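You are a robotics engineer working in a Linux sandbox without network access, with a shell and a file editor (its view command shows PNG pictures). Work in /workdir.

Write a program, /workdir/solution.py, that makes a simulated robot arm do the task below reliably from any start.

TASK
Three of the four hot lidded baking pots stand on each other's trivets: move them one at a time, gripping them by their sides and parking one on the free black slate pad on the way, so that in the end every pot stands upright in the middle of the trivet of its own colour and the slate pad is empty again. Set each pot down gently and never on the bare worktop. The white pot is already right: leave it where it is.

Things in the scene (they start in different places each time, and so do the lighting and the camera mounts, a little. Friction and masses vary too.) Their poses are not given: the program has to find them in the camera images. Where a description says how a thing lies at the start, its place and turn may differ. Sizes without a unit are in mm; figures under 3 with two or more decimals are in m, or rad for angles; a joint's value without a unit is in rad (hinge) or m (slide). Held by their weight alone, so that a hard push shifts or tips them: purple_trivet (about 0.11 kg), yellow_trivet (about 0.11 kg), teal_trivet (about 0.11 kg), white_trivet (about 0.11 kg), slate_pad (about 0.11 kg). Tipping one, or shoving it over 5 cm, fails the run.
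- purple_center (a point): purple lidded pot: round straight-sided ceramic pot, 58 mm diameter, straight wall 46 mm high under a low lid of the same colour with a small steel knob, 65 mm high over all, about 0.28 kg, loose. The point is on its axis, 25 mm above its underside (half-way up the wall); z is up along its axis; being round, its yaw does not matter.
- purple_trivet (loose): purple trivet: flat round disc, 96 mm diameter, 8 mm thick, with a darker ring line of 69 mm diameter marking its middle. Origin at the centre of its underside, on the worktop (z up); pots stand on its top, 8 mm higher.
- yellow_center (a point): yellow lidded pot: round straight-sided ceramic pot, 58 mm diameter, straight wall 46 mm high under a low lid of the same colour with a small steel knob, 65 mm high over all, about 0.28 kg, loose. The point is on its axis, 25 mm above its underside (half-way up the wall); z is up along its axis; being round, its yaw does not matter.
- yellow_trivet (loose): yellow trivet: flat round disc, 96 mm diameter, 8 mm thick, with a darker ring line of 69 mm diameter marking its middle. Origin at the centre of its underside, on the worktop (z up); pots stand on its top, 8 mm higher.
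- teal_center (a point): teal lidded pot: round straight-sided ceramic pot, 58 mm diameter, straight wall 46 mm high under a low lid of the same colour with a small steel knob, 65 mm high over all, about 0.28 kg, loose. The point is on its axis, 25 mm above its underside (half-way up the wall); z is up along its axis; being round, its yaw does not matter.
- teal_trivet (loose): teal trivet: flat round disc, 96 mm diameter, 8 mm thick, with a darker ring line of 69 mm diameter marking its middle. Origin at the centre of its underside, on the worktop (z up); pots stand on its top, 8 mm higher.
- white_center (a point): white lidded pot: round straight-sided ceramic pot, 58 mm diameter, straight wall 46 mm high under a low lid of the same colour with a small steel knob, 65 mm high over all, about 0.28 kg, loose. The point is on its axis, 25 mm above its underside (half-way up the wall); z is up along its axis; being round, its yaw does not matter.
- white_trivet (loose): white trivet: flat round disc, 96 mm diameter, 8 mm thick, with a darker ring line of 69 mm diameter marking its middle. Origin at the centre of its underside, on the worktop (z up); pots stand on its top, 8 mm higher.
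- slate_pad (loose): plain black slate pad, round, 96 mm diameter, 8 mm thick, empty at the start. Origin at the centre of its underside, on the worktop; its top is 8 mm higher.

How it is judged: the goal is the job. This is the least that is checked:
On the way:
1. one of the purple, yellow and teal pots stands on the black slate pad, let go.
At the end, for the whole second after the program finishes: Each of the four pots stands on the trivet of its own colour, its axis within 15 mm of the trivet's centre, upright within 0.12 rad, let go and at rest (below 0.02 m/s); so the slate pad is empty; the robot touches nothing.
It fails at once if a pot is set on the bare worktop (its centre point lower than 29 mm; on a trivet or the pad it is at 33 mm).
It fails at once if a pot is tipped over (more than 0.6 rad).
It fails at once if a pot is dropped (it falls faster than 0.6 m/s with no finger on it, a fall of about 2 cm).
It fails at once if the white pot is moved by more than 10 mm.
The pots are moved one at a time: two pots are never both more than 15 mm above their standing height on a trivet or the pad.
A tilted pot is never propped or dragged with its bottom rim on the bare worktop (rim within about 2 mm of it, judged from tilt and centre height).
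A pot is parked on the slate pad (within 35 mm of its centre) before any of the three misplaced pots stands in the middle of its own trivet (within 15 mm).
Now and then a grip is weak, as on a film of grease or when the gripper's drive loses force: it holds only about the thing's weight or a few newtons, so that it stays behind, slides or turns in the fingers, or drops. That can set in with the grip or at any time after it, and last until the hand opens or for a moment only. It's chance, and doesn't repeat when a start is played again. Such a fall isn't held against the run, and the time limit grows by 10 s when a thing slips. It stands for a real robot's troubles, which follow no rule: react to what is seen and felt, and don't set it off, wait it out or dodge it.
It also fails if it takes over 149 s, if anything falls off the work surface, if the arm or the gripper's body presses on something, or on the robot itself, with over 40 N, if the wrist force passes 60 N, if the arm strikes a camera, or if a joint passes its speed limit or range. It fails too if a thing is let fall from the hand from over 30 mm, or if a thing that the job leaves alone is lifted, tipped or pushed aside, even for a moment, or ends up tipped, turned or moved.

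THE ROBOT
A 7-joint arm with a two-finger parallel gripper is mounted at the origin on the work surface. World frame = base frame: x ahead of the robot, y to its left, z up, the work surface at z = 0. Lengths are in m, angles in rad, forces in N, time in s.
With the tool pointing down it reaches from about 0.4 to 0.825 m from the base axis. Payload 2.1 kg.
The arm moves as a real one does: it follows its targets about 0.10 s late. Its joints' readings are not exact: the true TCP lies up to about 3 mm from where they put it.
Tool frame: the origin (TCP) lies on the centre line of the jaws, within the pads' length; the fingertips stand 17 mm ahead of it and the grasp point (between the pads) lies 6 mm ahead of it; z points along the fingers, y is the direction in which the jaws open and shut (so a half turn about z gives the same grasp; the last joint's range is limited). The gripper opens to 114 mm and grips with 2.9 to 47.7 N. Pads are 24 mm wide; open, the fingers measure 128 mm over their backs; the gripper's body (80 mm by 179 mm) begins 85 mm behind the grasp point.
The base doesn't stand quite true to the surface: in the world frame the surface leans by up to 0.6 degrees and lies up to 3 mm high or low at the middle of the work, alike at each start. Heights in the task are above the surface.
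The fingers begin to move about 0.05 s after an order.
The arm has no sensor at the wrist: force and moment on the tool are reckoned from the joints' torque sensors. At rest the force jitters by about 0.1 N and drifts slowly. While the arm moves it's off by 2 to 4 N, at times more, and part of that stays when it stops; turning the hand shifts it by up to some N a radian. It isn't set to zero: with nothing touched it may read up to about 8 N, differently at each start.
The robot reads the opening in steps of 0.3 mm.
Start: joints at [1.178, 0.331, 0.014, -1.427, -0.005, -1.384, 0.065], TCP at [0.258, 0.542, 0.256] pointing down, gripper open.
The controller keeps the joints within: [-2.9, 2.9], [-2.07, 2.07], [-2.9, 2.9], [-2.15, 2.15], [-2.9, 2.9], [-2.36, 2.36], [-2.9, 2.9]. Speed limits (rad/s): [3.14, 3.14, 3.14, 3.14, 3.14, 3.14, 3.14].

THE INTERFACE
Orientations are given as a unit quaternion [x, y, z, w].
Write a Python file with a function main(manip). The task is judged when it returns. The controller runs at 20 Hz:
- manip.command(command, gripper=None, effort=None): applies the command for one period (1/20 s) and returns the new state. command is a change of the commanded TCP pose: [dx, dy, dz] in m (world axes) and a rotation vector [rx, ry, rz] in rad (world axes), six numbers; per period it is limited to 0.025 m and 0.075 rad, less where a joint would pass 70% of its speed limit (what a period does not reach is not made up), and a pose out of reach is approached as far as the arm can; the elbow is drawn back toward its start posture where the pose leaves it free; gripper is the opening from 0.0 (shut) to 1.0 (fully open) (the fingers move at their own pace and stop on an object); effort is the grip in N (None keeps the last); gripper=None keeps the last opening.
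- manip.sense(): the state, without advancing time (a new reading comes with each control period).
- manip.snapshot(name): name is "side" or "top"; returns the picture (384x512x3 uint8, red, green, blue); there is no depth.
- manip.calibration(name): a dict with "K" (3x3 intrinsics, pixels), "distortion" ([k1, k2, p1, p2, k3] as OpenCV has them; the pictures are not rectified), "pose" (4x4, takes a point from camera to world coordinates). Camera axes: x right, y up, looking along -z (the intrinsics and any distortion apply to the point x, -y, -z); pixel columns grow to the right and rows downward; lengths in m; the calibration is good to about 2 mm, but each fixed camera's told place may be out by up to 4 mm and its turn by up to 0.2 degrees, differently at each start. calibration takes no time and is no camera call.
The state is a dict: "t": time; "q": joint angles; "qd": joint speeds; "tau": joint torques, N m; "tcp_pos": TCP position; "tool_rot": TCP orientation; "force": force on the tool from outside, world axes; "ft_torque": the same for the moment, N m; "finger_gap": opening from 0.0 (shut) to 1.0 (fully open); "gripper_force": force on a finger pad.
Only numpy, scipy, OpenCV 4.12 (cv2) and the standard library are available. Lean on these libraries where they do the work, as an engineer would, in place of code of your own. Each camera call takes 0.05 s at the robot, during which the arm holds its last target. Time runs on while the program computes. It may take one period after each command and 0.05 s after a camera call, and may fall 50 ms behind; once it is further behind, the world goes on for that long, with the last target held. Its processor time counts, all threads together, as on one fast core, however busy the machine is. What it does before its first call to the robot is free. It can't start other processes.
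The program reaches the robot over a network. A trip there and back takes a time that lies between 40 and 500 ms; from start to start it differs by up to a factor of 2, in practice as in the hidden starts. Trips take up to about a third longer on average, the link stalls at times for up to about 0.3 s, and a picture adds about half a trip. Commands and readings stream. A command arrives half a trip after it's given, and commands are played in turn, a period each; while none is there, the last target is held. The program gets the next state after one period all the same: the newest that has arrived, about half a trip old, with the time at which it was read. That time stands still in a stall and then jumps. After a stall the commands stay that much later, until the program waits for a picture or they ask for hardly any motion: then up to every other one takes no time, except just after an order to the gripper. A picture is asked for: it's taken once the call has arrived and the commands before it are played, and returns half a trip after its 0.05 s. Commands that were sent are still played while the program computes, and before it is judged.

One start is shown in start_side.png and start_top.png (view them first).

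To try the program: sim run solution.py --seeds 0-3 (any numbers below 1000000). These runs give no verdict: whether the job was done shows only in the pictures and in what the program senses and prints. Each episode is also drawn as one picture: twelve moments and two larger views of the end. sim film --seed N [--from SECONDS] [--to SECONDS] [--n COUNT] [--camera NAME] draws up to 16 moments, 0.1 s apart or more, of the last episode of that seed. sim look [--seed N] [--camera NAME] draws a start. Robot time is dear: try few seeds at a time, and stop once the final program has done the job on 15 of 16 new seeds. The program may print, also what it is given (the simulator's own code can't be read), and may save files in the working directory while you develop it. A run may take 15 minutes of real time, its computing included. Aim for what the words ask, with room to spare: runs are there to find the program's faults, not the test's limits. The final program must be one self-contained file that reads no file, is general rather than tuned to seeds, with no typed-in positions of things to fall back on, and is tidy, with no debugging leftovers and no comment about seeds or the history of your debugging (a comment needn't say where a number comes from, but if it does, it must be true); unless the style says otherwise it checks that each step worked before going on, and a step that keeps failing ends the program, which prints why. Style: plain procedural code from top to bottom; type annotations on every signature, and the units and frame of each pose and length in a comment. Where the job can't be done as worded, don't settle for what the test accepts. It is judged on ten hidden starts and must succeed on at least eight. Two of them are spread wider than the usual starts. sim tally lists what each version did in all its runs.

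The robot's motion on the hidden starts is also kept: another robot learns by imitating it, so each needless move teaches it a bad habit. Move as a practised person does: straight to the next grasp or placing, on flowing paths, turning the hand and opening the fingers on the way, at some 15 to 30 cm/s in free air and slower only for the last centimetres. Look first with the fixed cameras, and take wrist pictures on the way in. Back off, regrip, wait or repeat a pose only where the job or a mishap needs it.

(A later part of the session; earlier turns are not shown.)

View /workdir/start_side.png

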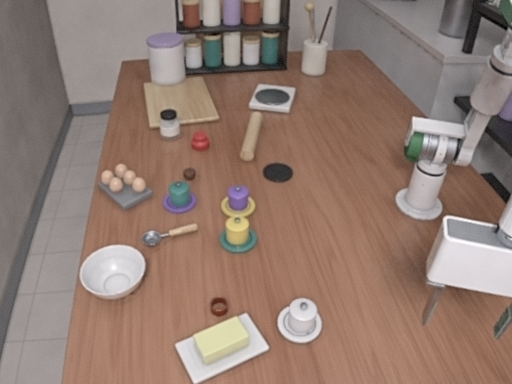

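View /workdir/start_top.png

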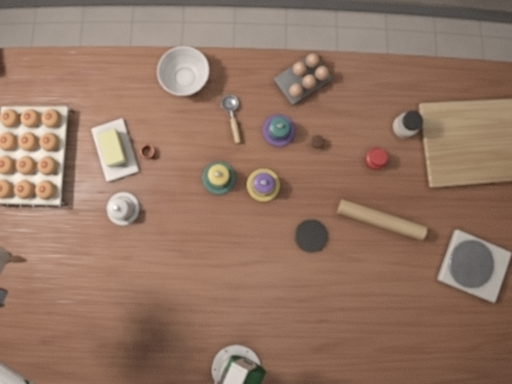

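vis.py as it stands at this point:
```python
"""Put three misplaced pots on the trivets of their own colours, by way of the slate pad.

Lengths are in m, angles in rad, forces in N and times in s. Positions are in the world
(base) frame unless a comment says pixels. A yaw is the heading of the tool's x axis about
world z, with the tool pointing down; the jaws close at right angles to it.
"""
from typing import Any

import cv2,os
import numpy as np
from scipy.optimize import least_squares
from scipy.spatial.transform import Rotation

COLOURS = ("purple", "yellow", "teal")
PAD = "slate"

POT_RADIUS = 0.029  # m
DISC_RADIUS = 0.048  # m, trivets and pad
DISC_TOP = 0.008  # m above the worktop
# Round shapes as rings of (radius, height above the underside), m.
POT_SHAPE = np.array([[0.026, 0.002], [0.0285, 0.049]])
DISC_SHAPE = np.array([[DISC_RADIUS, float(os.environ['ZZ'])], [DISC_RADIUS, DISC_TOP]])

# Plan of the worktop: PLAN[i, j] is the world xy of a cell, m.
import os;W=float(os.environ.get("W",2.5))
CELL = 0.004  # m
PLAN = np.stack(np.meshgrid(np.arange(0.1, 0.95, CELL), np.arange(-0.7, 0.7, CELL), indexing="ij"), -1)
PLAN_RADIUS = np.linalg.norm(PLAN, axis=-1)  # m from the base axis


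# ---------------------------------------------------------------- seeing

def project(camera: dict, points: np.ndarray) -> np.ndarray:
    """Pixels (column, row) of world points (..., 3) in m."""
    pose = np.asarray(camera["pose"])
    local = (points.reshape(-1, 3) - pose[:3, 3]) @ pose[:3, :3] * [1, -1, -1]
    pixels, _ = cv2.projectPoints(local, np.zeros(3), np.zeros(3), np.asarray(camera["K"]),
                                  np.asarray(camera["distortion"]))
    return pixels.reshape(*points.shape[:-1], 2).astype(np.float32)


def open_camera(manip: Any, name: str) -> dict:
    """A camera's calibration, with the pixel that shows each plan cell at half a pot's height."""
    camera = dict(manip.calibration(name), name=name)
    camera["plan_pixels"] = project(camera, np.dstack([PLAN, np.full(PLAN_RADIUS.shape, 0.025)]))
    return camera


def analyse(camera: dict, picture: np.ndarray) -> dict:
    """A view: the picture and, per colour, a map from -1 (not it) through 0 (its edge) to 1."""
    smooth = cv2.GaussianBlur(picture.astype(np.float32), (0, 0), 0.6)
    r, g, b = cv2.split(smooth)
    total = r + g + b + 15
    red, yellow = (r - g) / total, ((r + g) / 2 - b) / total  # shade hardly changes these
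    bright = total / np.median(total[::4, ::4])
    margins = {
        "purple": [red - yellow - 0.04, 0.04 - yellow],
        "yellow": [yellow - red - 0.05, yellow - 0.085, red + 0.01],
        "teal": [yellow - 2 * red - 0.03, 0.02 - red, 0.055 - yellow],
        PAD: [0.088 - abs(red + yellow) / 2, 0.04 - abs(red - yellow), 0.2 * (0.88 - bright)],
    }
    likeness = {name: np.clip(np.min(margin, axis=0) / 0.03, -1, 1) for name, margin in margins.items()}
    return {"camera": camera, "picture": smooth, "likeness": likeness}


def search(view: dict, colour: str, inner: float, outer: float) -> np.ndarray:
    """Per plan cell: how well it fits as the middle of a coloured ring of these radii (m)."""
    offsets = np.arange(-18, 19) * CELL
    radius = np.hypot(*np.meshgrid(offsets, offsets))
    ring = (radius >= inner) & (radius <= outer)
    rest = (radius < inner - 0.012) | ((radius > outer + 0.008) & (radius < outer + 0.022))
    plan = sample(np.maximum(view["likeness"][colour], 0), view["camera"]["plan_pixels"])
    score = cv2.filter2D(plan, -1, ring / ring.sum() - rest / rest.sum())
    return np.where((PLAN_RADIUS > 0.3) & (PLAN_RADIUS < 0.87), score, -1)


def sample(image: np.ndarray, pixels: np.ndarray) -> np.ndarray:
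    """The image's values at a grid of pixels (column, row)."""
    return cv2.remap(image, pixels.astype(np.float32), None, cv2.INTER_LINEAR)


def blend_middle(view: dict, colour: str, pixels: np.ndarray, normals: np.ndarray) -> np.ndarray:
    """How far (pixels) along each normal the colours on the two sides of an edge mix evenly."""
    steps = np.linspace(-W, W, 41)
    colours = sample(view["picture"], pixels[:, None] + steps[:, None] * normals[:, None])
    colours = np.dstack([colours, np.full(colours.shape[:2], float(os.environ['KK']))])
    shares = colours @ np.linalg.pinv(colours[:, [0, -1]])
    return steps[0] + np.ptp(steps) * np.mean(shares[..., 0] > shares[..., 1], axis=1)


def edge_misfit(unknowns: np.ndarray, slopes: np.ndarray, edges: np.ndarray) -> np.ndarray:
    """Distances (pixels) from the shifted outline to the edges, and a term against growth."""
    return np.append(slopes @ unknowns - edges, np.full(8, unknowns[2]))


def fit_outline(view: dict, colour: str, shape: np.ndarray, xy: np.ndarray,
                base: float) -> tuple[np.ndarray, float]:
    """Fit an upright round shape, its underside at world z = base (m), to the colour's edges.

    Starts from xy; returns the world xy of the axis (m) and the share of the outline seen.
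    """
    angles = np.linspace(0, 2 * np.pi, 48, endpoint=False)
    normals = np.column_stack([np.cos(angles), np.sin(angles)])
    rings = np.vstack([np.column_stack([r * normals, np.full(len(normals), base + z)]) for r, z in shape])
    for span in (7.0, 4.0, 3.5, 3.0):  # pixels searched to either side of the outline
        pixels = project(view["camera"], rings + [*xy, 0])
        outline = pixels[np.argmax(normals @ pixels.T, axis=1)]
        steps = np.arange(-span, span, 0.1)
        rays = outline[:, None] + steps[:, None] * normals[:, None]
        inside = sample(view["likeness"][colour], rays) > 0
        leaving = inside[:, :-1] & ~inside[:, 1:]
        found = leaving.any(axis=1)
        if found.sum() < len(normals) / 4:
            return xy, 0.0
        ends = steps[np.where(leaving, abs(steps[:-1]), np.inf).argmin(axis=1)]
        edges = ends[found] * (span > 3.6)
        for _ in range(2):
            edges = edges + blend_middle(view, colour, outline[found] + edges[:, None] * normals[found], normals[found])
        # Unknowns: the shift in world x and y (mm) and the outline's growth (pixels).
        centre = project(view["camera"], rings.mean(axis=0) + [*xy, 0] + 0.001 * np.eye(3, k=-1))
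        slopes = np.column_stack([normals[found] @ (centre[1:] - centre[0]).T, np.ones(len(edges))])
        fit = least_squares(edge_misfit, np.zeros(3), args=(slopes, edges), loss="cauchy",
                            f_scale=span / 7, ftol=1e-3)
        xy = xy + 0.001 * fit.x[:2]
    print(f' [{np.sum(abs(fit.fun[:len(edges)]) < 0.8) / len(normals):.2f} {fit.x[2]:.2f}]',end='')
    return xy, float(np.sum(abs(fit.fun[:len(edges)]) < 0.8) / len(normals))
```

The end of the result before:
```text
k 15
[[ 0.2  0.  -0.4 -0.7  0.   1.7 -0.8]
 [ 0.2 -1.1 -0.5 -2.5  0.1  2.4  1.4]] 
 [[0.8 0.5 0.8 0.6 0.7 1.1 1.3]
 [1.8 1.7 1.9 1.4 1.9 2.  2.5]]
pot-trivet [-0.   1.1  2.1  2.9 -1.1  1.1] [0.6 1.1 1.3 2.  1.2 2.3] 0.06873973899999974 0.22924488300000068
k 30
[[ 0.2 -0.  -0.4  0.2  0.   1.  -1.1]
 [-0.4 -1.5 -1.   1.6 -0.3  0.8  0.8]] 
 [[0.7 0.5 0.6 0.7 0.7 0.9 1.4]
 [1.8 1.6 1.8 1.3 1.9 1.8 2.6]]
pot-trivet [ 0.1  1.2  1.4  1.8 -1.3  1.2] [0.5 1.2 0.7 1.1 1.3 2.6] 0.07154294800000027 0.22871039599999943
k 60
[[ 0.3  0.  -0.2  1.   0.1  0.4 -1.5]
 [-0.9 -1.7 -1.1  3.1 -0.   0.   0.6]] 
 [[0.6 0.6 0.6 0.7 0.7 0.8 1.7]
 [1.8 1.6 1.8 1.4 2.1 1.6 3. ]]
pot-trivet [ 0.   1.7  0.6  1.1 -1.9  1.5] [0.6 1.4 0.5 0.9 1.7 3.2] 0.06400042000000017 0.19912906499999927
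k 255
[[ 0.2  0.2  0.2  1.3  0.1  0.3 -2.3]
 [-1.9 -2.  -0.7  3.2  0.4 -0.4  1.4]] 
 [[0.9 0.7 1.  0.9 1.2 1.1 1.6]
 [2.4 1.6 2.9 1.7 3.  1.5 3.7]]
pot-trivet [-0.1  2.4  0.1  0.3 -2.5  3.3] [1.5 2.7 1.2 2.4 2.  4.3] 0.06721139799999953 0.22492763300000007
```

```bash
cd /workdir; python3 - <<'E'
import re
s=open('vis.py').read()
s=s.replace("float(os.environ['KK'])","30").replace("float(os.environ['ZZ'])","0.003").replace("import cv2,os","import cv2").replace('import os;W=float(os.environ.get("W",2.5))\n','').replace('-W, W','-2, 2')
s=s.replace("def blend_middle(view: dict, colour: str,","def blend_middle(view: dict,").replace("blend_middle(view, colour, outl","blend_middle(view, outl")
s=re.sub(r"    print\(f' \[.*\n","",s)
open('vis.py','w').write(s)
open('exp.py','w').write(s+'''
LOG=[]
def ramp(d,v):
    n=max(1,int(np.ceil(abs(d)/v/0.05)))
    w=np.convolve(np.ones(n),np.hanning(11)[1:-1]);return w/w.sum()
def main(m):
    V=[analyse(open_camera(m,n),m.snapshot(n)) for n in('top','side')]
    def loc(c,sh,i,o,b):
        sc=search(V[0],c,i,o);xy=PLAN[np.unravel_index(sc.argmax(),sc.shape)]
        a,_=fit_outline(V[0],c,sh,xy,b);s,_=fit_outline(V[1],c,sh,a,b);print(c,a,s);return a+[.5,.3]*(s-a)
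    pot=loc('purple',POT_SHAPE,0,.027,.008);pad=loc(PAD,DISC_SHAPE,0,.046,0)
    P=m.sense()['tcp_pos'].copy()
    def st(d,g=None,e=None):
        P[:]+=d;s=m.command([*d,0,0,0],g,e)
        LOG.append('%.2f cz %.1f z %.1f exy %s f %s gap %.1f gf %.1f tq %s'%(s['t'],P[2]*1e3,s['tcp_pos'][2]*1e3,((s['tcp_pos']-P)[:2]*1e3).round(1),s['force'].round(1),s['finger_gap']*114,s['gripper_force'],s['ft_torque'].round(2)));return s
    def go(p,v=.25,g=None):
        d=np.array(p)-P
        for w in ramp(np.linalg.norm(d),v): st(d*w,g)
    def hold(n,g=None,e=None):
        LOG.append('hold %s'%g)
        for _ in range(n): st(np.zeros(3),g,e)
    go([*pot,.13],g=.78);go([*pot,.039],.2);hold(8);hold(14,0,15)
    a=m.snapshot('side')
    go([*pot,.13],.2);go([*pad,.13]);go([*pad,.055],.2)
    for _ in range(24): st(np.array([0,0,-.001]))
    hold(10);hold(12,.78);b=m.snapshot('side');go([*pad,.13],.2);hold(4)
    c=m.snapshot('side');d=m.snapshot('top')
    print(fit_outline(analyse(V[1]['camera'],c),'purple',POT_SHAPE,pad,.008))
    cv2.imwrite('pics/za.png',cv2.resize(np.vstack([np.hstack([a,b]),np.hstack([c,d])])[...,::-1],None,fx=2,fy=2))
    open('log.txt','w').write('\\n'.join(LOG))
''')
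E
sim run exp.py --seeds 2; tail -n +28 log.txt
```

View /workdir/pics/za.png

```text
seed 2: ran (15.77 s, 0.05 s of it while the program computed)
  peaks (forces smoothed over 0.04 s; joint_speed as a share of its limit): {'wrist_N': 29.06, 'joint_speed': 0.19}
  printed:
    purple [ 0.64192415 -0.0811046 ] [ 0.64373312 -0.07202358]
    slate [ 0.48914932 -0.23259834] [ 0.49266447 -0.22077841]
    (array([ 0.5056961 , -0.22271858]), 0.7291666666666666)
seed 2 drawn, picture: /workdir/pics/film_15_2.png
1 run
2.06 cz 203.6 z 221.0 exy [-39.6  68. ] f [-1.2 -0.1 -4. ] gap 89.0 gf 0.0 tq [ 0.16  0.2  -0.05]
2.12 cz 201.6 z 218.6 exy [-38.6  66.3] f [-1.6  0.5 -2.8] gap 89.0 gf 0.0 tq [ 0.1   0.11 -0.04]
2.17 cz 199.6 z 216.6 exy [-38.6  66.2] f [-0.5 -1.3 -2.7] gap 89.0 gf 0.0 tq [ 0.18  0.17 -0.11]
2.22 cz 197.5 z 214.5 exy [-38.5  66.2] f [-1.4  1.4 -2.2] gap 89.0 gf 0.0 tq [0.03 0.09 0.03]
2.27 cz 195.5 z 212.5 exy [-38.5  66.2] f [-0.3  0.6 -2.7] gap 89.0 gf 0.0 tq [0.08 0.17 0.02]
2.32 cz 193.4 z 210.4 exy [-38.5  66.2] f [-1.   0.6 -1.7] gap 89.0 gf 0.0 tq [ 0.04  0.06 -0.01]
2.37 cz 191.4 z 208.7 exy [-38.6  66.2] f [-0.1  0.8 -3.5] gap 89.0 gf 0.0 tq [0.12 0.24 0.04]
2.42 cz 189.3 z 207.2 exy [-38.5  66.2] f [-0.7  0.3 -2.3] gap 89.0 gf 0.0 tq [ 0.09  0.13 -0.01]
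2.47 cz 187.3 z 205.9 exy [-38.5  66.1] f [-0.6  0.4 -4.2] gap 89.0 gf 0.0 tq [0.16 0.27 0.01]
2.52 cz 185.2 z 204.2 exy [-38.5  66.1] f [-0.6  1.8 -4.1] gap 89.0 gf 0.0 tq [0.09 0.26 0.11]
2.57 cz 183.2 z 202.3 exy [-38.5  66.1] f [-1.1  0.5 -2.8] gap 89.0 gf 0.0 tq [ 0.1   0.16 -0.01]
2.59 cz 181.1 z 201.3 exy [-41.7  71.3] f [-1.   0.2 -1.9] gap 89.0 gf 0.0 tq [ 0.08  0.08 -0.05]
2.64 cz 179.1 z 199.5 exy [-41.9  71.4] f [-0.2 -0.2 -3.3] gap 89.0 gf 0.0 tq [ 0.14  0.22 -0.02]
2.72 cz 177.1 z 196.5 exy [-39.1  66.8] f [ 0.5 -0.2 -0.7] gap 89.0 gf 0.0 tq [ 0.04  0.05 -0.01]
2.73 cz 175.0 z 195.8 exy [-43.6  73.8] f [ 1.7  1.  -3.6] gap 89.0 gf 0.0 tq [0.11 0.28 0.11]
2.78 cz 173.0 z 193.3 exy [-44.3  74.1] f [-0.2  0.4 -3.1] gap 89.0 gf 0.0 tq [ 0.11  0.18 -0.  ]
2.84 cz 170.9 z 190.0 exy [-44.4  72.5] f [-0.9 -0.1 -4.9] gap 89.0 gf 0.0 tq [ 0.24  0.28 -0.07]
2.90 cz 168.9 z 186.9 exy [-44.3  70.2] f [-0.7  1.8 -3.9] gap 89.0 gf 0.0 tq [0.08 0.23 0.09]
2.95 cz 166.8 z 184.8 exy [-44.8  69.9] f [-0.7  0.4 -3.7] gap 89.0 gf 0.0 tq [0.13 0.24 0.02]
3.02 cz 164.8 z 182.0 exy [-42.9  66.4] f [-0.6 -0.3 -1.5] gap 89.0 gf 0.0 tq [ 0.07  0.07 -0.04]
3.06 cz 162.7 z 180.3 exy [-43.9  68.2] f [-1.4  0.1 -2.7] gap 89.0 gf 0.0 tq [ 0.11  0.14 -0.03]
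3.11 cz 160.7 z 178.3 exy [-44.   68.3] f [-0.3  0.5 -2.3] gap 89.0 gf 0.0 tq [0.08 0.14 0.02]
3.15 cz 158.6 z 176.6 exy [-45.1  70.1] f [ 0.7  0.1 -1.7] gap 89.0 gf 0.0 tq [0.07 0.14 0.02]
3.21 cz 156.6 z 174.2 exy [-44.   68.4] f [-1.2  0.1 -2.7] gap 89.0 gf 0.0 tq [ 0.1   0.13 -0.03]
3.26 cz 154.5 z 172.2 exy [-44.   68.5] f [-1.4 -0.2 -2.8] gap 89.0 gf 0.0 tq [ 0.11  0.12 -0.07]
3.31 cz 152.5 z 170.2 exy [-44.   68.6] f [-1.4 -0.7 -1.3] gap 89.0 gf 0.0 tq [ 0.08  0.01 -0.1 ]
3.36 cz 150.5 z 168.2 exy [-44.   68.6] f [-0.5  1.9 -2.7] gap 89.0 gf 0.0 tq [0.05 0.17 0.11]
3.41 cz 148.4 z 166.2 exy [-44.   68.3] f [-1.   1.2 -2.3] gap 89.0 gf 0.0 tq [0.07 0.12 0.02]
3.46 cz 146.4 z 164.2 exy [-44.   67.7] f [ 0.5  0.4 -2.5] gap 89.0 gf 0.0 tq [0.09 0.19 0.04]
3.51 cz 144.3 z 162.3 exy [-44.   67.2] f [-0.7 -1.2 -3.3] gap 89.0 gf 0.0 tq [ 0.2   0.2  -0.12]
3.56 cz 142.3 z 160.3 exy [-44.1  66.9] f [ 0.2  2.3 -2.5] gap 89.0 gf 0.0 tq [0.   0.16 0.15]
3.62 cz 140.2 z 158.0 exy [-43.   65.1] f [-0.4 -0.9 -2.6] gap 89.0 gf 0.0 tq [ 0.15  0.17 -0.05]
3.66 cz 138.2 z 156.3 exy [-44.1  66.9] f [-2.  -0.1 -4.5] gap 89.0 gf 0.0 tq [ 0.18  0.22 -0.08]
3.69 cz 136.2 z 154.9 exy [-46.   70.2] f [-0.4  0.2 -2. ] gap 89.0 gf 0.0 tq [0.08 0.14 0.  ]
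3.73 cz 134.3 z 153.2 exy [-46.4  71.1] f [-1.4  0.7 -2.9] gap 89.0 gf 0.0 tq [ 0.09  0.14 -0.  ]
3.76 cz 132.7 z 152.2 exy [-48.1  74. ] f [-2.2  0.  -1.6] gap 89.0 gf 0.0 tq [ 0.07  0.02 -0.09]
3.81 cz 131.5 z 150.2 exy [-45.5  70. ] f [-2.   1.3 -1.5] gap 89.0 gf 0.0 tq [ 0.02  0.03 -0.01]
3.91 cz 130.7 z 146.2 exy [-35.2  53.5] f [-1.2  1.7 -1.8] gap 89.0 gf 0.0 tq [0.02 0.08 0.05]
3.96 cz 130.2 z 144.2 exy [-30.2  45.4] f [-1.6  0.  -2.9] gap 89.0 gf 0.0 tq [ 0.13  0.13 -0.08]
4.00 cz 130.0 z 142.5 exy [-25.4  37.6] f [ 0.7  0.4 -2.7] gap 89.0 gf 0.0 tq [0.11 0.2  0.03]
4.07 cz 130.0 z 139.9 exy [-17.   24.2] f [ 0.5  1.2 -1.6] gap 89.0 gf 0.0 tq [-0.    0.09  0.09]
4.12 cz 129.8 z 138.0 exy [-11.   14.1] f [-1.1  0.  -1.3] gap 89.0 gf 0.0 tq [ 0.04 -0.02 -0.05]
4.17 cz 129.0 z 136.5 exy [-6.8  4.8] f [-2.3 -0.4 -2. ] gap 89.0 gf 0.0 tq [-0.05  0.04 -0.03]
4.22 cz 127.0 z 135.3 exy [-3.3 -0.9] f [-0.9  0.7 -2.3] gap 89.0 gf 0.0 tq [-0.02  0.08  0.04]
4.27 cz 123.4 z 134.4 exy [-0.7 -3.9] f [ 1.  -0.5 -3.2] gap 89.0 gf 0.0 tq [0.09 0.22 0.02]
4.30 cz 117.9 z 134.0 exy [ 0.5 -4.9] f [ 0.9 -0.4 -2.4] gap 89.0 gf 0.0 tq [0.06 0.16 0.02]
4.35 cz 110.8 z 133.6 exy [ 1.6 -5.1] f [ 1.4  0.  -2.3] gap 89.0 gf 0.0 tq [0.07 0.2  0.07]
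4.39 cz 102.5 z 133.4 exy [ 2.2 -4.7] f [ 2.  -0.4 -1.4] gap 89.0 gf 0.0 tq [0.07 0.17 0.07]
4.44 cz 93.6 z 133.1 exy [ 2.6 -3.9] f [ 1.7  0.6 -0.9] gap 89.0 gf 0.0 tq [0.02 0.12 0.1 ]
4.48 cz 84.5 z 132.8 exy [ 2.8 -3.3] f [ 1.7  0.2 -1.5] gap 89.0 gf 0.0 tq [0.08 0.2  0.08]
4.56 cz 75.4 z 131.2 exy [ 3.6 -2.6] f [1.1 0.6 0.9] gap 89.0 gf 0.0 tq [-0.02  0.04  0.07]
4.62 cz 66.5 z 126.9 exy [ 4.6 -2.3] f [ 1.  -0.4 -0.7] gap 89.0 gf 0.0 tq [0.08 0.13 0.01]
4.67 cz 58.2 z 120.7 exy [ 5.3 -2.2] f [-0.2 -0.6 -1. ] gap 89.0 gf 0.0 tq [ 0.11  0.09 -0.06]
4.72 cz 51.1 z 112.9 exy [ 5.6 -2.1] f [ 1.5 -0.3 -0.9] gap 89.0 gf 0.0 tq [0.07 0.14 0.03]
4.73 cz 45.6 z 110.0 exy [ 5.6 -2. ] f [ 1.5  0.1 -0.9] gap 89.0 gf 0.0 tq [0.06 0.14 0.05]
4.73 cz 42.0 z 110.0 exy [ 5.6 -2. ] f [ 1.5  0.1 -0.9] gap 89.0 gf 0.0 tq [0.06 0.14 0.05]
4.73 cz 40.0 z 110.0 exy [ 5.6 -2. ] f [ 1.5  0.1 -0.9] gap 89.0 gf 0.0 tq [0.06 0.14 0.05]
4.91 cz 39.2 z 78.2 exy [ 4.7 -2.1] f [-0.7 -0.8 -2.3] gap 89.0 gf 0.0 tq [ 0.12  0.11 -0.07]
4.95 cz 39.0 z 70.8 exy [ 4.6 -2.1] f [ 0.2 -0.9 -2.2] gap 89.0 gf 0.0 tq [ 0.12  0.13 -0.06]
hold None
5.01 cz 39.0 z 63.0 exy [ 3.8 -2.1] f [ 0.7  1.  -4.6] gap 89.0 gf 0.0 tq [0.11 0.23 0.09]
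5.06 cz 39.0 z 60.9 exy [ 2.6 -2.6] f [ 0.1 -0.7 -2.5] gap 89.0 gf 0.0 tq [ 0.12  0.18 -0.04]
5.11 cz 39.0 z 58.3 exy [ 2.8 -3. ] f [ 0.7 -1.  -1.1] gap 89.0 gf 0.0 tq [ 0.08  0.13 -0.02]
5.14 cz 39.0 z 55.1 exy [ 4.  -3.2] f [-0.4 -1.7 -0.9] gap 89.0 gf 0.0 tq [ 0.11  0.06 -0.13]
5.17 cz 39.0 z 51.6 exy [ 5.  -3.3] f [ 0.3 -1.2 -1.2] gap 89.0 gf 0.0 tq [ 0.09  0.03 -0.08]
5.22 cz 39.0 z 47.1 exy [ 4.4 -3. ] f [-0.6 -1.4 -1.6] gap 89.0 gf 0.0 tq [ 0.12  0.04 -0.13]
5.28 cz 39.0 z 44.0 exy [ 3.2 -2.8] f [-0.  -0.7 -2.1] gap 89.0 gf 0.0 tq [ 0.1   0.12 -0.05]
5.37 cz 39.0 z 42.0 exy [ 1.9 -2.8] f [-1.3  0.  -0.9] gap 89.0 gf 0.0 tq [ 0.04  0.06 -0.05]
hold 0
5.41 cz 39.0 z 41.8 exy [ 2.4 -2.9] f [-1.  -0.1 -0.2] gap 89.0 gf 0.0 tq [ 0.02 -0.02 -0.06]
5.47 cz 39.0 z 41.4 exy [ 3.1 -3.1] f [-1.3 -0.6 -1.3] gap 89.0 gf 0.0 tq [ 0.09  0.04 -0.09]
5.52 cz 39.0 z 41.1 exy [ 3.6 -3.1] f [-1.7 -0.1 -1.2] gap 89.0 gf 0.0 tq [ 0.06  0.02 -0.08]
5.57 cz 39.0 z 40.8 exy [ 3.8 -3.1] f [-1.6 -0.1 -1. ] gap 89.0 gf 0.0 tq [ 0.04 -0.   -0.08]
5.61 cz 39.0 z 40.5 exy [ 3.8 -3.1] f [-1.4 -0.2 -1.4] gap 89.0 gf 0.0 tq [ 0.07  0.03 -0.07]
5.65 cz 39.0 z 40.3 exy [ 3.6 -3.1] f [-1.2 -0.1 -1.1] gap 89.0 gf 0.0 tq [ 0.06  0.02 -0.06]
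5.71 cz 39.0 z 39.9 exy [ 3.5 -3.1] f [-0.8 -0.9 -0.6] gap 89.0 gf 0.0 tq [ 0.07  0.01 -0.1 ]
5.76 cz 39.0 z 39.7 exy [ 3.4 -3.1] f [-0.8 -0.9 -0.6] gap 89.0 gf 0.0 tq [ 0.06  0.01 -0.1 ]
5.80 cz 39.0 z 39.8 exy [ 3.3 -3.1] f [-0.8 -1.  -0.4] gap 86.7 gf 0.0 tq [ 0.06 -0.   -0.1 ]
5.85 cz 39.0 z 40.0 exy [ 3.3 -3.1] f [-0.8 -1.2 -0.6] gap 81.6 gf 0.0 tq [ 0.06  0.01 -0.1 ]
5.90 cz 39.0 z 40.4 exy [ 3.3 -3.1] f [-1.3 -0.4 -0.8] gap 75.2 gf 0.0 tq [ 0.06  0.   -0.09]
5.96 cz 39.0 z 40.7 exy [ 1.4 -2.7] f [-1.3 -0.  -1.6] gap 67.5 gf 0.3 tq [ 0.14  0.33 -0.02]
6.01 cz 39.0 z 40.7 exy [ 1.1 -2.4] f [-0.5  0.3 -2.2] gap 60.9 gf 0.3 tq [0.15 0.31 0.02]
6.06 cz 39.0 z 40.9 exy [ 2.7 -2.6] f [-0.1 -0.5 -4.5] gap 58.0 gf 15.0 tq [ 0.12  0.25 -0.02]
6.63 cz 39.2 z 41.4 exy [ 3.1 -3.5] f [-0.9 -0.3 -6.9] gap 58.0 gf 15.0 tq [ 0.16  0.19 -0.06]
6.68 cz 40.0 z 41.4 exy [ 3.1 -3.4] f [-0.7 -0.2 -7.1] gap 58.0 gf 15.0 tq [ 0.19  0.22 -0.05]
6.72 cz 42.0 z 41.5 exy [ 3.1 -3.5] f [-0.3 -0.3 -7.4] gap 58.0 gf 15.0 tq [ 0.19  0.25 -0.04]
6.77 cz 45.6 z 41.5 exy [ 3.1 -3.5] f [ 0.2 -0.4 -7.4] gap 58.0 gf 15.0 tq [ 0.17  0.26 -0.02]
6.83 cz 51.1 z 41.5 exy [ 3.1 -3.5] f [ 0.  -0.4 -7. ] gap 58.0 gf 15.0 tq [ 0.19  0.24 -0.02]
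6.88 cz 58.2 z 41.6 exy [ 3.1 -3.4] f [ 0.4 -0.3 -7. ] gap 58.0 gf 15.0 tq [0.14 0.26 0.01]
6.93 cz 66.5 z 41.8 exy [ 3.2 -3.1] f [-0.2 -0.2 -7.3] gap 58.0 gf 15.0 tq [ 0.18  0.24 -0.03]
6.98 cz 75.4 z 42.4 exy [ 3.3 -2.9] f [-0.2 -0.6 -6.9] gap 58.0 gf 15.0 tq [ 0.18  0.2  -0.06]
7.03 cz 84.5 z 43.8 exy [ 3.2 -2.7] f [-0.3 -0.9 -7.1] gap 58.0 gf 15.0 tq [ 0.18  0.07 -0.11]
7.08 cz 93.6 z 46.3 exy [ 1.8 -2.6] f [-0.7 -1.8 -9. ] gap 58.0 gf 15.0 tq [ 0.3   0.31 -0.15]
7.13 cz 102.5 z 50.8 exy [-0.2 -2.4] f [ 0.9  0.3 -7.9] gap 58.0 gf 15.0 tq [0.15 0.28 0.05]
7.18 cz 110.8 z 57.4 exy [-1.4 -2.4] f [-3.6 -0.4 -6.7] gap 58.0 gf 15.0 tq [ 0.17  0.3  -0.13]
7.23 cz 117.9 z 65.7 exy [ 0.2 -2.7] f [-1.9 -2.  -8.6] gap 58.0 gf 15.0 tq [ 0.27  0.25 -0.2 ]
7.28 cz 123.4 z 73.5 exy [ 1.8 -2.9] f [-0.5 -1.7 -6.7] gap 58.0 gf 15.0 tq [ 0.22  0.22 -0.12]
7.33 cz 127.0 z 82.9 exy [ 3.8 -3.1] f [-0.   0.7 -8.4] gap 58.0 gf 15.0 tq [0.17 0.11 0.02]
7.34 cz 129.0 z 86.1 exy [ 4.  -3.1] f [-0.5  1.1 -8.4] gap 58.0 gf 15.0 tq [0.16 0.23 0.04]
7.39 cz 129.8 z 94.2 exy [ 4.1 -3.2] f [ 0.8  0.1 -7.9] gap 58.0 gf 15.0 tq [0.19 0.39 0.05]
7.47 cz 130.0 z 105.8 exy [ 3. -3.] f [-0.9 -0.7 -8. ] gap 58.0 gf 15.0 tq [ 0.21  0.27 -0.06]
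7.51 cz 130.0 z 111.0 exy [ 2.5 -2.7] f [-0.5 -1.4 -8.7] gap 58.0 gf 15.0 tq [ 0.29  0.33 -0.13]
7.56 cz 130.0 z 118.5 exy [ 2.4 -2. ] f [-1.6 -1.3 -6.3] gap 58.0 gf 15.0 tq [ 0.21  0.2  -0.15]
7.62 cz 130.0 z 126.2 exy [ 5.2 -0.4] f [-0.9 -1.3 -7.1] gap 58.0 gf 15.0 tq [ 0.23  0.26 -0.12]
7.68 cz 130.0 z 130.4 exy [9.8 2.9] f [-0.8 -1.8 -7.9] gap 58.0 gf 15.0 tq [ 0.29  0.31 -0.15]
7.73 cz 130.0 z 132.1 exy [15.8  7.9] f [-0.2 -0.8 -8.2] gap 58.0 gf 15.0 tq [ 0.25  0.33 -0.07]
7.78 cz 130.0 z 132.7 exy [22.3 14.5] f [-0.6 -0.3 -8.3] gap 58.0 gf 15.0 tq [ 0.23  0.29 -0.04]
7.83 cz 130.0 z 132.7 exy [29.2 22.3] f [-0.2 -0.6 -8.1] gap 58.0 gf 15.0 tq [ 0.24  0.31 -0.05]
7.87 cz 130.0 z 132.8 exy [36.7 30.5] f [ 0.3 -0.9 -8. ] gap 58.0 gf 15.0 tq [ 0.24  0.32 -0.05]
7.89 cz 130.0 z 133.1 exy [44.8 38.7] f [ 0.7 -1.  -8.1] gap 58.0 gf 15.0 tq [ 0.23  0.32 -0.04]
7.94 cz 130.0 z 133.8 exy [52.8 46.6] f [ 0.5 -1.4 -6.7] gap 58.0 gf 15.0 tq [ 0.23  0.25 -0.09]
8.03 cz 130.0 z 134.0 exy [59.3 52.1] f [ 2.9  0.9 -6.2] gap 58.0 gf 15.0 tq [ 0.24 -0.04  0.02]
8.07 cz 130.0 z 133.9 exy [62.6 56.5] f [ 0.3  2.7 -4.3] gap 58.0 gf 15.0 tq [0.12 0.11 0.12]
8.13 cz 130.0 z 133.4 exy [61.7 56.1] f [ 0.5  1.2 -6.5] gap 58.0 gf 15.0 tq [0.19 0.17 0.03]
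8.18 cz 130.0 z 133.4 exy [62.3 56.1] f [ 0.6  0.8 -6.2] gap 58.0 gf 15.0 tq [0.13 0.2  0.06]
8.18 cz 130.0 z 133.4 exy [70.7 64.5] f [ 0.6  0.8 -6.2] gap 58.0 gf 15.0 tq [0.13 0.2  0.06]
8.23 cz 130.0 z 133.6 exy [70.8 63.9] f [-1.2  0.4 -5.8] gap 58.0 gf 15.0 tq [ 0.09  0.11 -0.02]
8.33 cz 130.0 z 133.8 exy [62.3 54.4] f [ 1.7 -0.2 -6.3] gap 58.0 gf 15.0 tq [0.14 0.27 0.06]
8.38 cz 130.0 z 133.9 exy [62.2 53.8] f [ 2.4  0.9 -5.4] gap 58.0 gf 15.0 tq [0.05 0.24 0.16]
8.43 cz 130.0 z 134.0 exy [63.3 54.6] f [ 2.9 -0.4 -6.7] gap 58.0 gf 15.0 tq [0.14 0.32 0.1 ]
8.47 cz 130.0 z 134.1 exy [62.3 53.3] f [ 0.9 -1.  -4.6] gap 58.0 gf 15.0 tq [-0.05  0.16  0.03]
8.49 cz 130.0 z 134.1 exy [66.1 57.2] f [ 0.9 -2.4 -7.4] gap 58.0 gf 15.0 tq [ 0.12  0.34 -0.06]
8.53 cz 130.0 z 134.0 exy [64.4 56. ] f [ 0.7  0.6 -6.4] gap 58.0 gf 15.0 tq [0.15 0.23 0.04]
8.63 cz 130.0 z 134.1 exy [51.4 43.7] f [ 1.8 -1.5 -6. ] gap 58.0 gf 15.0 tq [ 0.18  0.23 -0.03]
8.68 cz 130.0 z 134.1 exy [44.9 37.4] f [ 1.2  0.4 -6.8] gap 58.0 gf 15.0 tq [0.15 0.27 0.05]
8.73 cz 130.0 z 134.1 exy [37.3 29.8] f [ 1.8  0.5 -7.8] gap 58.0 gf 15.0 tq [0.16 0.33 0.09]
8.78 cz 130.0 z 134.2 exy [29.1 21.6] f [ 2.1 -0.7 -7.2] gap 58.0 gf 15.0 tq [0.19 0.35 0.04]
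8.82 cz 129.8 z 134.2 exy [22.1 14.6] f [ 1.1  0.7 -5.7] gap 58.0 gf 15.0 tq [0.03 0.2  0.13]
8.88 cz 129.0 z 134.4 exy [14.2  7.5] f [ 2.   0.5 -6.6] gap 58.0 gf 15.0 tq [-0.01  0.42  0.2 ]
8.93 cz 126.9 z 134.2 exy [8.8 2.4] f [ 1.  -0.9 -7.7] gap 58.0 gf 15.0 tq [0.11 0.47 0.07]
8.96 cz 123.2 z 134.1 exy [ 6.7 -0.3] f [ 0.   0.4 -7.9] gap 58.0 gf 15.0 tq [0.03 0.38 0.1 ]
8.97 cz 117.6 z 134.1 exy [ 5.8 -1.2] f [ 1.3  0.3 -6.7] gap 58.0 gf 15.0 tq [-0.01  0.36  0.15]
9.03 cz 110.2 z 133.8 exy [ 3.9 -2.9] f [-0.4 -1.3 -6.3] gap 58.0 gf 15.0 tq [ 0.1   0.27 -0.05]
9.11 cz 101.7 z 133.5 exy [ 2.8 -3.9] f [ 0.   0.9 -5.9] gap 58.0 gf 15.0 tq [0.04 0.21 0.08]
9.17 cz 92.5 z 133.1 exy [ 2.8 -3.9] f [ 0.1 -1.2 -5.8] gap 58.0 gf 15.0 tq [ 0.13  0.2  -0.06]
9.22 cz 83.3 z 132.3 exy [ 3.2 -3.4] f [-0.2 -1.3 -6.4] gap 58.0 gf 15.0 tq [ 0.2   0.2  -0.11]
9.28 cz 74.8 z 131.1 exy [ 3.7 -3.1] f [ 0.4 -1.1 -5.6] gap 58.0 gf 15.0 tq [ 0.2   0.2  -0.07]
9.32 cz 67.4 z 128.2 exy [ 4.2 -3.1] f [-0.6 -1.1 -3.7] gap 58.0 gf 15.0 tq [ 0.09  0.05 -0.1 ]
9.37 cz 61.8 z 123.8 exy [ 4.6 -3.1] f [-1.1  0.2 -3.5] gap 58.0 gf 15.0 tq [ 0.04  0.01 -0.05]
9.42 cz 58.1 z 116.8 exy [ 4.7 -3. ] f [-0.4 -1.6 -4.3] gap 58.0 gf 15.0 tq [ 0.15  0.08 -0.13]
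9.45 cz 56.0 z 111.3 exy [ 4.5 -3. ] f [-0.5 -2.3 -3.1] gap 58.0 gf 15.0 tq [ 0.1  -0.02 -0.18]
9.50 cz 55.2 z 102.4 exy [ 4.2 -2.9] f [-0.3 -1.5 -5.1] gap 58.0 gf 15.0 tq [ 0.13  0.11 -0.11]
9.58 cz 55.0 z 87.1 exy [ 3.7 -2.7] f [ 0.5  0.8 -5.7] gap 58.0 gf 15.0 tq [0.05 0.14 0.07]
9.62 cz 54.0 z 81.4 exy [ 3.5 -2.7] f [-0.6 -0.1 -4.3] gap 58.0 gf 15.0 tq [ 0.04  0.01 -0.03]
9.62 cz 53.0 z 81.4 exy [ 3.5 -2.7] f [-0.6 -0.1 -4.3] gap 58.0 gf 15.0 tq [ 0.04  0.01 -0.03]
9.72 cz 52.0 z 67.6 exy [ 3.  -2.8] f [ 0.8 -0.9 -4.5] gap 58.0 gf 15.0 tq [ 0.05  0.08 -0.02]
9.78 cz 51.0 z 62.5 exy [ 3.  -2.7] f [-1.  -0.7 -5.9] gap 58.0 gf 15.0 tq [ 0.11  0.07 -0.08]
9.83 cz 50.0 z 59.8 exy [ 3.1 -2.8] f [-0.7  0.3 -5.9] gap 58.0 gf 15.0 tq [ 0.07  0.11 -0.01]
9.88 cz 49.0 z 58.8 exy [ 3.3 -2.9] f [-0.6 -0.5 -7. ] gap 58.0 gf 15.0 tq [ 0.17  0.2  -0.07]
9.89 cz 48.0 z 58.8 exy [ 3.3 -2.9] f [-0.8 -0.8 -7.1] gap 58.0 gf 15.0 tq [ 0.19  0.21 -0.09]
9.93 cz 47.0 z 58.6 exy [ 3.5 -3. ] f [-1.  -1.2 -7.1] gap 58.0 gf 15.0 tq [ 0.2   0.2  -0.12]
9.97 cz 46.0 z 58.3 exy [ 3.8 -3.1] f [-0.2 -1.8 -6.4] gap 58.0 gf 15.0 tq [ 0.22  0.2  -0.12]
10.08 cz 45.0 z 56.2 exy [ 3.9 -3. ] f [-0.2 -0.6 -6.6] gap 58.0 gf 15.0 tq [ 0.17  0.21 -0.05]
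10.12 cz 44.0 z 55.3 exy [ 3.7 -3. ] f [ 0.5 -1.4 -6.7] gap 58.0 gf 15.0 tq [ 0.2   0.25 -0.07]
10.14 cz 43.0 z 54.9 exy [ 3.7 -3. ] f [ 0.3 -1.2 -7. ] gap 58.0 gf 15.0 tq [ 0.2   0.25 -0.07]
10.19 cz 42.0 z 53.8 exy [ 3.6 -3. ] f [ 0.2 -1.6 -6.5] gap 58.0 gf 15.0 tq [ 0.19  0.22 -0.09]
10.25 cz 41.0 z 52.6 exy [ 3.5 -3. ] f [-0.2 -2.2 -6.4] gap 58.0 gf 15.0 tq [ 0.21  0.19 -0.15]
10.33 cz 40.0 z 50.8 exy [ 3.4 -3. ] f [ 0.6 -1.  -6.1] gap 58.0 gf 15.0 tq [ 0.17  0.21 -0.04]
10.38 cz 39.0 z 49.9 exy [ 3.4 -3. ] f [-0.1 -1.5 -6. ] gap 58.0 gf 15.0 tq [ 0.18  0.17 -0.1 ]
10.43 cz 38.0 z 48.9 exy [ 3.4 -3. ] f [ 0.3 -1.6 -5.8] gap 58.0 gf 15.0 tq [ 0.18  0.18 -0.09]
10.46 cz 37.0 z 48.2 exy [ 3.4 -3. ] f [ 0.  -1.2 -5.7] gap 58.0 gf 15.0 tq [ 0.15  0.16 -0.07]
10.51 cz 36.0 z 47.2 exy [ 3.4 -3. ] f [-0.8 -1.4 -6.1] gap 58.0 gf 15.0 tq [ 0.18  0.15 -0.13]
10.55 cz 35.0 z 46.4 exy [ 3.4 -3. ] f [-0.6 -1.8 -5.4] gap 58.0 gf 15.0 tq [ 0.17  0.11 -0.15]
10.62 cz 34.0 z 44.9 exy [ 3.4 -3. ] f [ 0.3 -1.4 -5.6] gap 58.0 gf 15.0 tq [ 0.16  0.17 -0.09]
10.68 cz 33.0 z 43.7 exy [ 3.4 -3. ] f [ 0.9  0.  -5.3] gap 58.0 gf 15.0 tq [0.08 0.17 0.04]
10.73 cz 32.0 z 42.7 exy [ 3.3 -3. ] f [ 1.  -0.3 -5.8] gap 58.0 gf 15.0 tq [0.13 0.21 0.01]
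10.78 cz 31.0 z 42.0 exy [ 3.3 -3. ] f [ 0.6 -0.5 -2.5] gap 58.0 gf 15.0 tq [ 0.21  0.32 -0.03]
hold None
10.83 cz 31.0 z 41.9 exy [ 3.4 -3.2] f [-0.7 -1.2  3.6] gap 58.0 gf 15.0 tq [ 0.38  0.6  -0.11]
10.88 cz 31.0 z 41.9 exy [ 3.5 -3.2] f [-1.9 -0.3  7. ] gap 58.0 gf 15.0 tq [ 0.52  0.86 -0.12]
10.93 cz 31.0 z 41.8 exy [ 3.5 -3.2] f [-2.5 -0.2 11. ] gap 58.0 gf 15.0 tq [ 0.69  1.17 -0.16]
10.97 cz 31.0 z 41.8 exy [ 3.8 -3.3] f [-2.9 -0.1 14.9] gap 58.0 gf 15.0 tq [ 0.73  1.35 -0.14]
11.03 cz 31.0 z 41.6 exy [ 4.2 -3.5] f [-4.  -0.4 17. ] gap 58.0 gf 15.0 tq [ 0.79  1.35 -0.22]
11.07 cz 31.0 z 41.5 exy [ 4.7 -3.8] f [-3.9  1.3 19.5] gap 58.0 gf 15.0 tq [ 0.81  1.43 -0.11]
11.12 cz 31.0 z 41.4 exy [ 5.3 -4.2] f [-4.5  2.3 23.5] gap 58.0 gf 15.0 tq [ 0.86  1.36 -0.09]
11.18 cz 31.0 z 41.3 exy [ 5.6 -4.4] f [-4.4  2.9 24. ] gap 58.0 gf 15.0 tq [ 0.89  1.46 -0.05]
11.22 cz 31.0 z 41.3 exy [ 5.7 -4.5] f [-4.9  2.8 24.6] gap 58.0 gf 15.0 tq [ 0.92  1.47 -0.09]
11.28 cz 31.0 z 41.3 exy [ 5.8 -4.5] f [-5.   3.3 25.3] gap 58.0 gf 15.0 tq [ 0.91  1.47 -0.07]
hold 0.78
11.33 cz 31.0 z 41.3 exy [ 6.  -4.7] f [-4.8  1.9 24.2] gap 58.0 gf 15.0 tq [ 0.93  1.4  -0.15]
11.38 cz 31.0 z 41.3 exy [ 6.  -4.7] f [-5.   1.9 24.7] gap 58.0 gf 15.0 tq [ 0.93  1.42 -0.15]
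11.43 cz 31.0 z 41.3 exy [ 6.  -4.7] f [-5.4  2.3 25.2] gap 58.0 gf 15.0 tq [ 0.95  1.44 -0.16]
11.47 cz 31.0 z 41.3 exy [ 6.  -4.7] f [-5.5  1.9 25.6] gap 58.0 gf 15.0 tq [ 0.97  1.46 -0.16]
11.53 cz 31.0 z 41.3 exy [ 6.  -4.7] f [-5.6  2.2 25.8] gap 58.0 gf 15.0 tq [ 0.99  1.49 -0.16]
11.58 cz 31.0 z 41.3 exy [ 6.  -4.7] f [-5.7  2.3 26.1] gap 58.0 gf 15.0 tq [ 1.    1.52 -0.16]
11.62 cz 31.0 z 41.3 exy [ 6.  -4.7] f [-5.9  2.6 26.5] gap 58.0 gf 15.0 tq [ 1.01  1.53 -0.16]
11.67 cz 31.0 z 39.8 exy [ 7.5 -5. ] f [-0.3 -3.6 -2.4] gap 58.9 gf 0.0 tq [ 0.11  0.23 -0.16]
11.72 cz 31.0 z 36.5 exy [ 7.9 -4.5] f [ 1.1 -1.9 -2. ] gap 63.5 gf 0.0 tq [ 0.08  0.19 -0.04]
11.77 cz 31.0 z 35.4 exy [ 4.5 -3.3] f [ 0.6 -0.8 -0.9] gap 69.5 gf 0.0 tq [ 0.18  0.33 -0.02]
11.81 cz 31.0 z 34.6 exy [ 4.  -3.4] f [ 2.8 -1.2 -0.8] gap 74.9 gf 0.0 tq [0.07 0.15 0.04]
11.87 cz 31.0 z 34.2 exy [ 3.6 -3.6] f [ 2.2 -0.7 -1.2] gap 82.7 gf 0.0 tq [0.08 0.17 0.03]
12.46 cz 31.2 z 33.5 exy [ 3.3 -3. ] f [ 2.6 -1.4 -1.4] gap 89.0 gf 0.0 tq [0.12 0.19 0.01]
12.50 cz 32.1 z 33.5 exy [ 3.2 -3. ] f [ 2.5 -1.5 -1.7] gap 89.0 gf 0.0 tq [0.13 0.21 0.  ]
12.54 cz 34.2 z 33.5 exy [ 3.2 -3. ] f [ 2.4 -1.4 -1.5] gap 89.0 gf 0.0 tq [0.13 0.21 0.  ]
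12.58 cz 38.2 z 33.5 exy [ 3.2 -3. ] f [ 2.4 -1.5 -1.6] gap 89.0 gf 0.0 tq [0.13 0.21 0.  ]
12.64 cz 44.1 z 33.5 exy [ 3.2 -3. ] f [ 2.1 -1.6 -1.4] gap 89.0 gf 0.0 tq [ 0.13  0.19 -0.02]
12.69 cz 51.9 z 33.5 exy [ 3.2 -3. ] f [ 2.3 -1.8 -1.3] gap 89.0 gf 0.0 tq [ 0.12  0.18 -0.03]
12.75 cz 60.9 z 33.5 exy [ 3.  -2.9] f [ 2.4 -1.3 -1.8] gap 89.0 gf 0.0 tq [0.13 0.21 0.  ]
12.81 cz 70.6 z 33.6 exy [ 2.6 -2.7] f [ 1.4 -1.7 -1.9] gap 89.0 gf 0.0 tq [ 0.15  0.16 -0.06]
12.86 cz 80.5 z 34.3 exy [ 2.2 -2.6] f [ 0.7 -2.  -1.8] gap 89.0 gf 0.0 tq [ 0.14  0.13 -0.12]
12.88 cz 90.4 z 34.7 exy [ 2.1 -2.5] f [ 0.3 -1.2 -2.6] gap 89.0 gf 0.0 tq [ 0.14  0.15 -0.07]
12.93 cz 100.1 z 36.9 exy [ 1.8 -2.4] f [ 0.4 -2.6 -3.8] gap 89.0 gf 0.0 tq [ 0.23  0.21 -0.16]
12.95 cz 109.1 z 39.0 exy [ 1.5 -2.3] f [ 1.5 -0.7 -4.6] gap 89.0 gf 0.0 tq [0.19 0.32 0.02]
13.00 cz 116.9 z 45.2 exy [ 1.  -2.1] f [-0.  -1.3 -5.5] gap 89.0 gf 0.0 tq [ 0.25  0.33 -0.08]
13.09 cz 122.8 z 61.0 exy [ 1.2 -2.2] f [-0.4 -1.8 -4. ] gap 89.0 gf 0.0 tq [ 0.23  0.24 -0.14]
13.11 cz 126.8 z 64.2 exy [ 1.4 -2.3] f [-0.2 -1.9 -3.9] gap 89.0 gf 0.0 tq [ 0.23  0.24 -0.14]
13.16 cz 128.9 z 74.0 exy [ 1.8 -2.5] f [-0.  -1.6 -3.8] gap 89.0 gf 0.0 tq [ 0.21  0.24 -0.12]
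13.26 cz 129.8 z 93.8 exy [ 2.3 -2.8] f [-1.4  0.3 -3.1] gap 89.0 gf 0.0 tq [ 0.14  0.17 -0.08]
13.31 cz 130.0 z 103.3 exy [ 2.4 -2.9] f [-0.2 -0.2 -4.1] gap 89.0 gf 0.0 tq [ 0.2   0.27 -0.05]
hold None
13.36 cz 130.0 z 112.0 exy [ 2.5 -3. ] f [-0.1 -0.9 -4.1] gap 89.0 gf 0.0 tq [ 0.22  0.29 -0.07]
13.40 cz 130.0 z 118.3 exy [ 2.6 -3.1] f [-0.8 -2.1 -3.7] gap 89.0 gf 0.0 tq [ 0.26  0.24 -0.17]
13.40 cz 130.0 z 118.3 exy [ 2.6 -3.1] f [-0.8 -2.1 -3.7] gap 89.0 gf 0.0 tq [ 0.26  0.24 -0.17]
13.45 cz 130.0 z 124.2 exy [ 2.7 -3.2] f [-1.7 -0.8 -3.7] gap 89.0 gf 0.0 tq [ 0.21  0.22 -0.12]
```

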